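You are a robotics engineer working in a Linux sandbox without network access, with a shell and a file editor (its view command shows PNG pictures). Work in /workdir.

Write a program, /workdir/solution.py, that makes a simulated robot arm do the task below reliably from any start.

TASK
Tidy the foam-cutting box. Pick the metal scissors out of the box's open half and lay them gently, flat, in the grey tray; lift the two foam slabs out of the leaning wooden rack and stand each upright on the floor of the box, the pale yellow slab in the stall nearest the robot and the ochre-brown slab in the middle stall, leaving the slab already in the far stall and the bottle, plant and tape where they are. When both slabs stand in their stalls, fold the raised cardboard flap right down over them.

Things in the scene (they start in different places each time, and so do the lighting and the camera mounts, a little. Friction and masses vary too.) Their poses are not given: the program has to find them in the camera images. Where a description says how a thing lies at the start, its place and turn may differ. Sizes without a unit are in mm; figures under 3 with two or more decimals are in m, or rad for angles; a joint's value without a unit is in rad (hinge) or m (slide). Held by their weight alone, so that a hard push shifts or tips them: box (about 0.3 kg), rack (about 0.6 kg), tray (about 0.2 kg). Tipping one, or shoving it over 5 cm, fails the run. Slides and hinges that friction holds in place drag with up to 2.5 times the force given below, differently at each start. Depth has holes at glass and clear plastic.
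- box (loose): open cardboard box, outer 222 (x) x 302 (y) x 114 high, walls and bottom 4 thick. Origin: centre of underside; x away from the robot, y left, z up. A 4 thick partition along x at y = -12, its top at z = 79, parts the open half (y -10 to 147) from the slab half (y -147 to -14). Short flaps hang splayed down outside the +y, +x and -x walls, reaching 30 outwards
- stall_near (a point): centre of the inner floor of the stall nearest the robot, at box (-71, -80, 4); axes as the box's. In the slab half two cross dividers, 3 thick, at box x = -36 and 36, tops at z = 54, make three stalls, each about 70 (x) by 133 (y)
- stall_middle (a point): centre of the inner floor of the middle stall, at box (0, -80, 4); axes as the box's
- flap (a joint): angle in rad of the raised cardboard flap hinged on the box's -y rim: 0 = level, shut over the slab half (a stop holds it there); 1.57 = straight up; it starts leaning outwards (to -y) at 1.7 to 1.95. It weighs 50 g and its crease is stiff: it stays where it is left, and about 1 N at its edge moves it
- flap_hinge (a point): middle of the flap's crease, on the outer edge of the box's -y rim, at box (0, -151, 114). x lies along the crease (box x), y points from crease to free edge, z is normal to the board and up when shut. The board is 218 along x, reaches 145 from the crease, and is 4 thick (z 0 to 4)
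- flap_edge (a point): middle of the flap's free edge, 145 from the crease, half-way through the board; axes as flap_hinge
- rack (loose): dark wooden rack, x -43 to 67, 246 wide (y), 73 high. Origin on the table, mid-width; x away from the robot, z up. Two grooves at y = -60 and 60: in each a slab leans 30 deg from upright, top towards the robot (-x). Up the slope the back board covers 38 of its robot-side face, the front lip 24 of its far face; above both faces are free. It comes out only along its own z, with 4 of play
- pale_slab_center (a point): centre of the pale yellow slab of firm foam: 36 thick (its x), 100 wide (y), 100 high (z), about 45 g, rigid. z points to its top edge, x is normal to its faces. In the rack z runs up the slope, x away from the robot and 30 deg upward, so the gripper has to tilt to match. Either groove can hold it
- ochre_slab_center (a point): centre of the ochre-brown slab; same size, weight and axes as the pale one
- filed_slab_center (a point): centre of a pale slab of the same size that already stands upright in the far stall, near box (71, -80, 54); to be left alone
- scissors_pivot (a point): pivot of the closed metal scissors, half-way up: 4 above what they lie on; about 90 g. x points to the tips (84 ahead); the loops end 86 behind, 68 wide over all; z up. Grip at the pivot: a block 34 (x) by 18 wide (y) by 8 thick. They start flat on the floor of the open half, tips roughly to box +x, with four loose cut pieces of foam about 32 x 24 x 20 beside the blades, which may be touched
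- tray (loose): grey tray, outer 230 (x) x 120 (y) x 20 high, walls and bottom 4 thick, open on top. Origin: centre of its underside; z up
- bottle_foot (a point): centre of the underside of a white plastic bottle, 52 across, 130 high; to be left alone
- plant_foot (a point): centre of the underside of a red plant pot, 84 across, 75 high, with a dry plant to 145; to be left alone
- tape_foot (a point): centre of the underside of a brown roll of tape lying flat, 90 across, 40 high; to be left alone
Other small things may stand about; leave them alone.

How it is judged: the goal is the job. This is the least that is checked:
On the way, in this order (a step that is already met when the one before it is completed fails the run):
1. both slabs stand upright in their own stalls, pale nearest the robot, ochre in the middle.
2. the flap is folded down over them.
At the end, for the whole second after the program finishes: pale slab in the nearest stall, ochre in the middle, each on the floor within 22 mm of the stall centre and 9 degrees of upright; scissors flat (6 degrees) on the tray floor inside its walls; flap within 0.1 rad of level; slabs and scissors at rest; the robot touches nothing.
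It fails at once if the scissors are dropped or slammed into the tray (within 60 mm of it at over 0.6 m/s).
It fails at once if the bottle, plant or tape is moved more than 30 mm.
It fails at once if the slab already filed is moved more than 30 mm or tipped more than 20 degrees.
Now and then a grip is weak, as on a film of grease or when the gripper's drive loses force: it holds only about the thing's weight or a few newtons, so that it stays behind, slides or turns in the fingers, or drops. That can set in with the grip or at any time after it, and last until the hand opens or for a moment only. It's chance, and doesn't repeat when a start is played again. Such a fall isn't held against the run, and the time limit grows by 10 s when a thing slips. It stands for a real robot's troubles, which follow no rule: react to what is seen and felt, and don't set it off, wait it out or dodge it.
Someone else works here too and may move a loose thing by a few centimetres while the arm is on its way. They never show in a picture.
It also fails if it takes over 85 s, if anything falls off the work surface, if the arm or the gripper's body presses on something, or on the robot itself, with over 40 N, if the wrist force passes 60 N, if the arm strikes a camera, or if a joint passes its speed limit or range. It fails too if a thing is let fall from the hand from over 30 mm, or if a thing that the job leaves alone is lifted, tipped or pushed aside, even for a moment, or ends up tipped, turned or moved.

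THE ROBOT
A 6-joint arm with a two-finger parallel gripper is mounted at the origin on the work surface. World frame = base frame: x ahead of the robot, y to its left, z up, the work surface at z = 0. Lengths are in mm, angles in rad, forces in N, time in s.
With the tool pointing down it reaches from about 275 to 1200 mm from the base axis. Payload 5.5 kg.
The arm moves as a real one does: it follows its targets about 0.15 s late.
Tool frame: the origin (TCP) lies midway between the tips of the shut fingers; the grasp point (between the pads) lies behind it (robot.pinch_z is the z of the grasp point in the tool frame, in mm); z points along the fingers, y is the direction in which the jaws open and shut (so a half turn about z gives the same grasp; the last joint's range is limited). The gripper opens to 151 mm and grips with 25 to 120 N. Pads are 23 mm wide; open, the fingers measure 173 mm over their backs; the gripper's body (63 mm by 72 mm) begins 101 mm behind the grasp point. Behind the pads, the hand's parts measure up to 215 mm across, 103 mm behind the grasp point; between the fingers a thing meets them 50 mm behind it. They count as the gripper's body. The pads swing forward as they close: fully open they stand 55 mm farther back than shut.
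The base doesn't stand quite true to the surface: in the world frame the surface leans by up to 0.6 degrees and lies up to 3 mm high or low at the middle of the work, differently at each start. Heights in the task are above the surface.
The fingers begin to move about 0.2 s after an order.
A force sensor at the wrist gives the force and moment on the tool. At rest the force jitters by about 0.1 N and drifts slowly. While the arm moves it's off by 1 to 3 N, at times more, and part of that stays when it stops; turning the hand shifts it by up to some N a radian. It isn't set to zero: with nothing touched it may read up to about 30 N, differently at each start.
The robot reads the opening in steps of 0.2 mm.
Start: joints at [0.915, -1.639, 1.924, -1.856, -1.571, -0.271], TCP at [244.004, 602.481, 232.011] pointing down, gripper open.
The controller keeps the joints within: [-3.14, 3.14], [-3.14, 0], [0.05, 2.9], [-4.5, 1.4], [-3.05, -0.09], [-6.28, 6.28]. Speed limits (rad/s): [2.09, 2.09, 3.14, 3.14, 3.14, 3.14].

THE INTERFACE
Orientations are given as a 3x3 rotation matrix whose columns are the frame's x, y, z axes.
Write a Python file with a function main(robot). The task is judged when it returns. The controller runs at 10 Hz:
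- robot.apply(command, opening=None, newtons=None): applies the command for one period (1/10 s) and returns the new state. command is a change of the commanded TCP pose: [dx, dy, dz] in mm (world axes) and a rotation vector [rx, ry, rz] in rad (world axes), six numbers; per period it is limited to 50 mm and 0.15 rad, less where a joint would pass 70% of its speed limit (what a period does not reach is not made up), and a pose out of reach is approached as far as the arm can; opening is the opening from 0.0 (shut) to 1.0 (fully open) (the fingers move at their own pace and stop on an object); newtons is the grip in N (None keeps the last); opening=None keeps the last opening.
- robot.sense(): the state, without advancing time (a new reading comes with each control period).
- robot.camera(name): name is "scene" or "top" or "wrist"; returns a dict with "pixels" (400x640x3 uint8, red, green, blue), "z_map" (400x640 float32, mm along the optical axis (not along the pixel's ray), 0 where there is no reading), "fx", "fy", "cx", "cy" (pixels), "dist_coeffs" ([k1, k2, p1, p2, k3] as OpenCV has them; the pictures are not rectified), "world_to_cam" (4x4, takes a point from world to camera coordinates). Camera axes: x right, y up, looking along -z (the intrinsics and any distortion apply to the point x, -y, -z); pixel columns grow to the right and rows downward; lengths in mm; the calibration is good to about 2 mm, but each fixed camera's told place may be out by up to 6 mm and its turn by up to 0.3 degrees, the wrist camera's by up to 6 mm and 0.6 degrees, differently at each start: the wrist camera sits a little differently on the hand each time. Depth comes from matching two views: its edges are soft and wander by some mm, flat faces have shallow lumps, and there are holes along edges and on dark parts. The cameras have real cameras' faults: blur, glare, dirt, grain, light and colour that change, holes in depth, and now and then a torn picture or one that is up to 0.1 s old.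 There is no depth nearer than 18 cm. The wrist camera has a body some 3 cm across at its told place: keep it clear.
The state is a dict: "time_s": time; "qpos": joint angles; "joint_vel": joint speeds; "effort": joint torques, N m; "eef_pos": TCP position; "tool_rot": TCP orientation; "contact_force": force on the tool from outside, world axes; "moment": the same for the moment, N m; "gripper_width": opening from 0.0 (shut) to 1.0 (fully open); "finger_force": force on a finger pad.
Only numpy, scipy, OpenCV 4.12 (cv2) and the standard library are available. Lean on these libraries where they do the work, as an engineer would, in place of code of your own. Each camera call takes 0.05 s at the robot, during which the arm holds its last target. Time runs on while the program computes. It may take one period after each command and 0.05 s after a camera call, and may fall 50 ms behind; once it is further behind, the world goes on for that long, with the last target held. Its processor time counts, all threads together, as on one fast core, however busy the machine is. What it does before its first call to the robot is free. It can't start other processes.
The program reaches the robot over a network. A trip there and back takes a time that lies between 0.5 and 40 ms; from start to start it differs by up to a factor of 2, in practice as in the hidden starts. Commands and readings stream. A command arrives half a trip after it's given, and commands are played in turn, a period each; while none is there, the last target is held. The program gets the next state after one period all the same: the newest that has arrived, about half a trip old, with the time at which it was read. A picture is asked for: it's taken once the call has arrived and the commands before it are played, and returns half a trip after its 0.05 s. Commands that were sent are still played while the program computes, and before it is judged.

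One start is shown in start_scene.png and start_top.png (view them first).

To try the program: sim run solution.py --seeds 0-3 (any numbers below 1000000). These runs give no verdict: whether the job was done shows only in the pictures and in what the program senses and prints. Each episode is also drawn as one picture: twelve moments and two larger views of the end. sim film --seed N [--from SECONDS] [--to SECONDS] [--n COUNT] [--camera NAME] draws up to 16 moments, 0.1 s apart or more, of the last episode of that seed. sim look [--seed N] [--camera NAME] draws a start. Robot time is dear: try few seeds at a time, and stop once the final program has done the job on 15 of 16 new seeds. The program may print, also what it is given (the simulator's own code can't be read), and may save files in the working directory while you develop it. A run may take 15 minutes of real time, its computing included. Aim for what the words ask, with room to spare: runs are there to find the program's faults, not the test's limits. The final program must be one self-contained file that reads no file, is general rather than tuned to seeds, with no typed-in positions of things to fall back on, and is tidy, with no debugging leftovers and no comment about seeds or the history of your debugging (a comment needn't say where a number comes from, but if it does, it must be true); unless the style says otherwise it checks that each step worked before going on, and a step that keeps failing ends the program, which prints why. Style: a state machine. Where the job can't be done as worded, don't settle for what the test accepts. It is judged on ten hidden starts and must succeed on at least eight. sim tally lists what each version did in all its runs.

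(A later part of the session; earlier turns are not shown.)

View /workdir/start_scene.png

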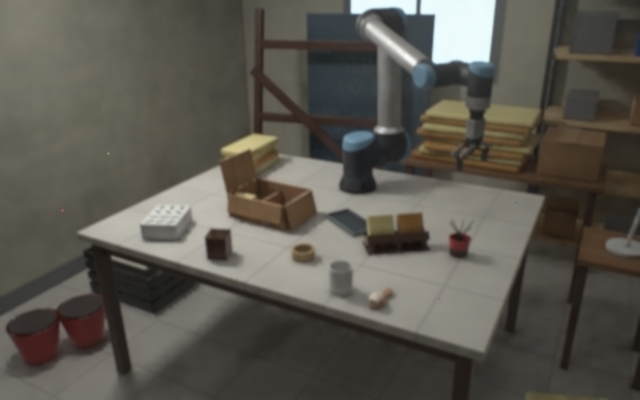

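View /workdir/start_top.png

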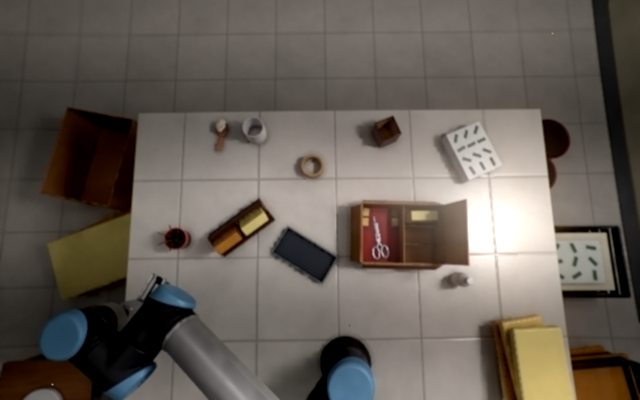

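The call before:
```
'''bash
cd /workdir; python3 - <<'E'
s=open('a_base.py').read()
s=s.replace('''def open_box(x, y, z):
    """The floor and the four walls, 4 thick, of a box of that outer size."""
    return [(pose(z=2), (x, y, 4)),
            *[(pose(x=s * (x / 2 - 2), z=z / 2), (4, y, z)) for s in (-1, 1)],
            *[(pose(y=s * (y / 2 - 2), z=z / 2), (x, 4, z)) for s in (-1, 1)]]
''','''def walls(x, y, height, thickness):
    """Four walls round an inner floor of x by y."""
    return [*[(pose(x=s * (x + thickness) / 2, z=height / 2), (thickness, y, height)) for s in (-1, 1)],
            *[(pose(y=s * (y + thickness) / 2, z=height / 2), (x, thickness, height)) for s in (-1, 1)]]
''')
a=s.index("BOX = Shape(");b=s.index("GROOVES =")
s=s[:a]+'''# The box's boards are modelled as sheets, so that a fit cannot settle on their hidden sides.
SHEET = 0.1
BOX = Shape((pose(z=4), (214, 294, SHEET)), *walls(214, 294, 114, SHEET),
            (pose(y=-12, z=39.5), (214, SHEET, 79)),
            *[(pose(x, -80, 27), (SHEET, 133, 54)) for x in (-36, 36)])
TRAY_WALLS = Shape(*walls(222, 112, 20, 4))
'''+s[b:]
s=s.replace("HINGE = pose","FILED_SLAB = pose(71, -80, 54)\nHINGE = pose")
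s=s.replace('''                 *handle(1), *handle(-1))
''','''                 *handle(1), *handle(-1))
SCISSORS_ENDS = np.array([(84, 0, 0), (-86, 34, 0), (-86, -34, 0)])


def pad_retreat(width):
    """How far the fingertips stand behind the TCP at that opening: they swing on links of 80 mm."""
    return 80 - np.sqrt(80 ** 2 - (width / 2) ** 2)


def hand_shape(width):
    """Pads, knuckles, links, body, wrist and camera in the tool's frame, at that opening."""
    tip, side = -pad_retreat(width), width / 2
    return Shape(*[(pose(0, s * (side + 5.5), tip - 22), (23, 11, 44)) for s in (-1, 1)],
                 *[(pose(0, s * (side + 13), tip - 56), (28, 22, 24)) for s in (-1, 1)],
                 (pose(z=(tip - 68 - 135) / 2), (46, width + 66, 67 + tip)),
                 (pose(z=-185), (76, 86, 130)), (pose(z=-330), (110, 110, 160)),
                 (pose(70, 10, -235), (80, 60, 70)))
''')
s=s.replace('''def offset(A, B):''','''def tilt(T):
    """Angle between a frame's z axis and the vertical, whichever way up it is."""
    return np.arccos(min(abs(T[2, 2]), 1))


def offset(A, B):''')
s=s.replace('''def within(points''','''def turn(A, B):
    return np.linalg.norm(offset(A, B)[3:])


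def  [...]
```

```text
DBG survey [0.47 0.75 0.63]
[ 514. -184.] [290. 328.]
DBG survey [0.56 0.76 0.67]
[ 546. -208.] [410. 112.]
DBG survey [0.55 0.72 0.58]
[ 594. -152.] [386. 264.]
DBG survey [0.56 0.75 0.65]
[ 610. -160.] [426. 232.]
DBG survey [0.51 0.82 0.6 ]
[ 522. -248.] [354. 296.]
DBG survey [0.54 0.77 0.74]
[ 594. -168.] [434.  88.]
DBG survey [0.37 0.76 0.48]
[ 546. -144.] [394. 152.]
DBG survey [0.67 0.72 0.53]
[ 594. -152.] [338. 304.]
DBG survey [0.28 0.73 0.63]
[514. -56.] [290. 320.]
DBG survey [0.51 0.74 0.75]
[ 578. -112.] [418. 248.]
DBG survey [0.63 0.76 0.66]
[ 594. -192.] [386. 168.]
DBG survey [0.52 0.73 0.64]
[ 498. -200.] [322. 264.]
DBG survey [0.62 0.78 0.7 ]
[ 570. -160.] [450. 192.]
DBG survey [0.38 0.79 0.66]
[706. -24.] [306. 304.]
DBG survey [0.49 0.7  0.64]
[ 490. -232.] [290. 320.]
DBG survey [0.6  0.78 0.73]
[ 538. -176.] [306. 328.]
== 0
DBG survey [0.48 0.75 0.64]
DBG box [822, 822] [0.2 3.9 1.3] -7.1
DBG box [131, 835] [-39.7   4.   -0.1] -7.2
DBG box [29, 681] [-42.2   1.3  -0.9] -7.3
DBG box [185, 199] [-0.1 -2.8 -1. ] -7.3
BAD 10 (40, 0, 0.1)
DBG box [73, 299] [-35.7  62.5  -0. ] -7.6
BAD 12 (40, 0, 0.1)
DBG box [170, 93] [ 5.8 -3.  -0.5] -6.4
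BAD 13 (40, 0, 0.1)
DBG box [74, 505] [-37.5 -33.7  -0.2] -7.3
BAD 3 (-30, 30, -0.1)
DBG box [85, 687] [ 30.9 -29.9  -0.9] -7.4
DBG box [77, 225] [22.1 55.9 -0.7] -7.3
BAD 10 (-30, 30, -0.1)
DBG box [107, 272] [22.9 56.3 -0.1] -7.6
BAD 12 (-30, 30, -0.1)
DBG box [96, 309] [21.  59.1 -0.2] -6.7
BAD 13 (-30, 30, -0.1)
DBG box [123, 998] [ 0.  45.1 -0.1] -7.1
DBG box [153, 684] [-2.2 42.2 -0.9] -7.4
DBG box [162, 190] [42.3 42.1 -0.9] -7.3
BAD 10 (0, -45, 0)
DBG box [147, 68] [-2.5 -1.  -0.2] -7.4
BAD 12 (0, -45, 0)
DBG box [162, 183] [-39.4  42.1  -0.1] -7.3
BAD 13 (0, -45, 0)
DBG scissors 13 0.51 736 0.98 0.4
[-8.37  71.035  8.46 ] True
DBG tray 47 [np.int64(59), np.int64(71)] [-9.  0.  0.] 55.0
[[ 1.     0.    -0.006 -3.539]
 [ 0.    -1.    -0.     0.001]
 [-0.006  0.    -1.    -2.127]]
DBG scissors 13 0.52 685 0.99 0.4
[ 3.264 -0.118  7.622]
DBG slab 0.89 1.0 [-5.3 -6.1 12.3  2.1 -0.5  3.7]
60
DBG held 2369 1.0 [ 0.6 -0.2 -0.   0.   0.1 -0. ]
DBG patch [ 36. 101.] [466. 414.  84.] 0.96 32
DBG patch [94. 31.] [467. 415.  85.] 0.95 32
DBG patch [95. 30.] [548. 334.  86.] 0.95 33
True
DBG patch [97. 93.] [ 573. -283.   54.] 1.0 4
DBG patch [ 74. 105.] [ 422. -346.   66.] 0.95 15
DBG patch [90. 95.] [ 552. -375.  153.] 0.94 101
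DBG patch [95. 32.] [ 573. -283.   54.] 1.0 4
DBG patch [31. 93.] [ 437. -260.   55.] 1.0 5
True
DBG patch [86. 93.] [ 572. -283.   55.] 1.0 4
DBG patch [94. 93.] [ 438. -260.   55.] 1.0 5
DBG patch [ 80. 105.] [ 484. -354.   66.] 0.94 15
DBG patch [92. 32.] [ 572. -283.   55.] 1.0 4
DBG patch [31. 94.] [ 504. -269.   55.] 1.0 5
DBG patch [59. 97.] [ 735. -488.   41.] 0.73 -11
DBG patch [31. 85.] [ 572. -283.   55.] 1.0 4
DBG patch [28. 90.] [ 587. -412.  151.] 0.98 89
True
== 2
DBG survey [0.53 0.72 0.55]
DBG box [1025, 1025] [-5.  -2.3 -0.4] -6.4
DBG box [129, 1022] [-39.7   4.    0. ] -6.4
DBG box [51, 678] [-39.7   3.2  -0.7] -6.5
DBG box [204, 199] [ 6.4 -1.2 -0.6] -6.2
BAD 10 (40, 0, 0.1)
DBG box [87, 289] [-32.8  63.5  -1.1] -6.5
BAD 12 (40, 0, 0.1)
DBG box [163, 328] [-29.4  61.6  -1. ] -9.2
BAD 13 (40, 0, 0.1)
DBG box [74, 849] [ 32.9 -26.8   0. ] -6.4
DBG box [72, 681] [ 33.  -27.7  -0.8] -6.6
DBG box [82, 252] [22.9 58.4 -0.7] -5.8
BAD 10 (-30, 30, -0.1)
DBG box [93, 275] [25.  57.  -0.9] -6.2
BAD 12 (-30, 30, -0.1)
DBG box [95, 279] [21.4 69.  -0.9] -5.2
BAD 13 (-30, 30, -0.1)
DBG box [136, 1017] [ 0.1 45.1 -0. ] -6.4
DBG box [150, 675] [ 0.3 44.2 -0.8] -6.5
DBG box [160, 781] [-0.3 44.4 -0.9] -6.4
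DBG box [139, 275] [ 0.8 23.8 -1.1] -6.4
BAD 12 (0, -45, 0)
DBG box [154, 184] [-38.6  44.6  -1.4] -6.7
BAD 13 (0, -45, 0)
DBG scissors 13 0.51 731 0.98 0.2
[-0.889 75.408  7.167] True
DBG tray 56 [np.int64(62), np.int64(52)] [-12. -18.   0.] 59.0
[[ 1.     0.    -0.007 -5.103]
 [ 0.    -1.    -0.     0.001]
 [-0.007  0.    -1.    -2.196]]
DBG scissors 13 0.49 680 0.99 1.0
[ 4.389 -1.975  6.905]
DBG slab 0.9 1.0 [-10.7  -8.3  13.7   2.5  -0.8   3.3]
60
DBG held 2308 1.0 [-0.1  0.1  0.3  0.   0.2 -0. ]
DBG patch [34. 89.] [611. 292.  82.] 0.95 30
DBG patch [93. 33.] [611. 292.  82.] 0.93 30
DBG patch [92. 32.] [620. 173.  82.] 0.96 30
DBG patch [88. 37.] [906. 345.  50.] 0.61 -1
DBG patch [86. 34.] [904. 339.  50.] 0.66 -1
DBG patch [27. 86.] [905. 349.  49.] 0.66 -1
True
DBG patch [91. 98.] [ 652. -245.   53.] 1.0 3
DBG patch [ 73. 100.] [ 501. -311.   63.] 0.91 11
DBG patch [ 67. 101.] [ 638. -326.   64.] 0.87 12
DBG patch [92. 97.] [ 627. -339.  156.] 0.95 102
DBG patch [93. 32.] [ 652. -245.   53.] 1.0 3
DBG patch [31. 94.] [ 517. -229.   51.] 1.0 1
DBG patch [31. 90.] [ 515. -228.   51.] 1.0 1
DBG patch [33. 91.] [ 652. -245.   53.] 1.0 3
True
DBG patch [90. 91.] [ 517. -229.   51.] 1.0 1
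DBG patch [ 78. 101.] [ 565. -318.   63.] 0.9 12
DBG patch [94. 30.] [ 583. -235.   52.] 1.0 1
DBG patch [90. 32.] [ 517. -229.   51.] 1.0 1
DBG patch [89. 27.] [ 656. -374.  148.] 0.99 87
DBG patch [31. 92.] [ 652. -245.   53.] 1.0 2
DBG patch [91. 32.] [ 652. -245.   53.] 1.0 2
True
== 3
DBG survey [0.6  0.77 0.63]
DBG box [1032, 1032] [ 3.8  2.  -1.9] 1.8
DBG box [165, 1013] [-39.9   4.1   0. ] 1.8
DBG box [28, 613] [-41.5   1.3  -0.8] 1.5
DBG box [188, 195] [ 6.9 -3.3 -0.7] 1.7
BAD 10 (40, 0, 0.1)
DBG box [77, 273] [-34.8  62.2  -0.5] 1.6
BAD 12 (40, 0, 0.1)
DBG box [148, 83] [ 9.2 -2.2 -0.2] 3.0
BAD 13 (40, 0, 0.1)
DBG box [70, 839] [ 32.7 -26.8   0. ] 1.8
DBG box [65, 611] [ 31.7 -29.8  -0.8] 1.4
DBG box [75, 250] [23.9 53.3 -1. ] 1.4
BAD 10 (-30, 30, -0.1)
DBG box [81, 243] [21.7 59.  -0.4] 2.6
BAD 12 (-30, 30, -0.1)
DBG box [81, 269] [17.8 67.5 -0.5] 4.0
BAD 13 (-30, 30, -0.1)
DBG box [168, 1003] [-0. 45. -0.] 1.8
DBG box [153, 612] [-1.4 42.2 -0.8] 1.4
DBG box [139, 193] [42.6 42.4 -0.6] 1.8
BAD 10 (0, -45, 0)
DBG box [123, 63] [-1.1 -1.1 -0.5] 1.7
BAD 12 (0, -45, 0)
DBG box [154, 168] [-40.7  42.2  -0.8] 1.5
BAD 13 (0, -45, 0)
DBG scissors 13 0.42 715 0.97 0.5
[ 8.809 65.052  7.991] True
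DBG tray 60 [np.int64(69), np.int64(87)] [12. 24.  0.] 55.0
[[ 1.     0.    -0.014 -3.451]
 [ 0.    -1.    -0.     0.001]
 [-0.014  0.    -1.    -2.1  ]]
DBG scissors 13 0.5 673 0.98 0.4
[ 2.01  -0.607  7.289]
DBG slab 0.87 1.0 [ 0.3  4.3  3.4  0.2 -0.9 -0.8]
60
DBG held 2380 1.0 [ 0.7 -0.7  0.2 -0.   0.1 -0.1]
DBG patch [93. 29.] [674. 169.  81.] 0.97 29
DBG patch [93. 31.] [629. 286.  80.] 0.93 27
True
DBG patch [ 73. 100.] [ 547. -328.   65.] 0.95 15
DBG patch [96. 91.] [ 687. -237.   52.] 1.0 2
DBG patch [ 65. 102.] [ 693. -323.   67.] 0.8 12
DBG patch [96. 97.] [ 675. -342.  148.] 0.96 95
DBG patch [32. 94.] [ 549. -245.   51.] 1.0 0
DBG patch [95. 32.] [ 687. -237.   52.] 1.0 2
True
DBG patch [90. 93.] [ 550. -245.   51.] 1.0 0
DBG patch [ 82. 100.] [ 609. -326.   64.] 0.91 14
DBG patch [95. 32.] [ 616. -243.   52.] 1.0 1
DBG patch [27. 96.] [ 721. -372.  143.] 0.98 76
DBG patch [93. 31.] [ 687. -237.   52.] 1.0 2
DBG patch [91. 82.] [ 688. -227.   52.] 0.98 2
True
```

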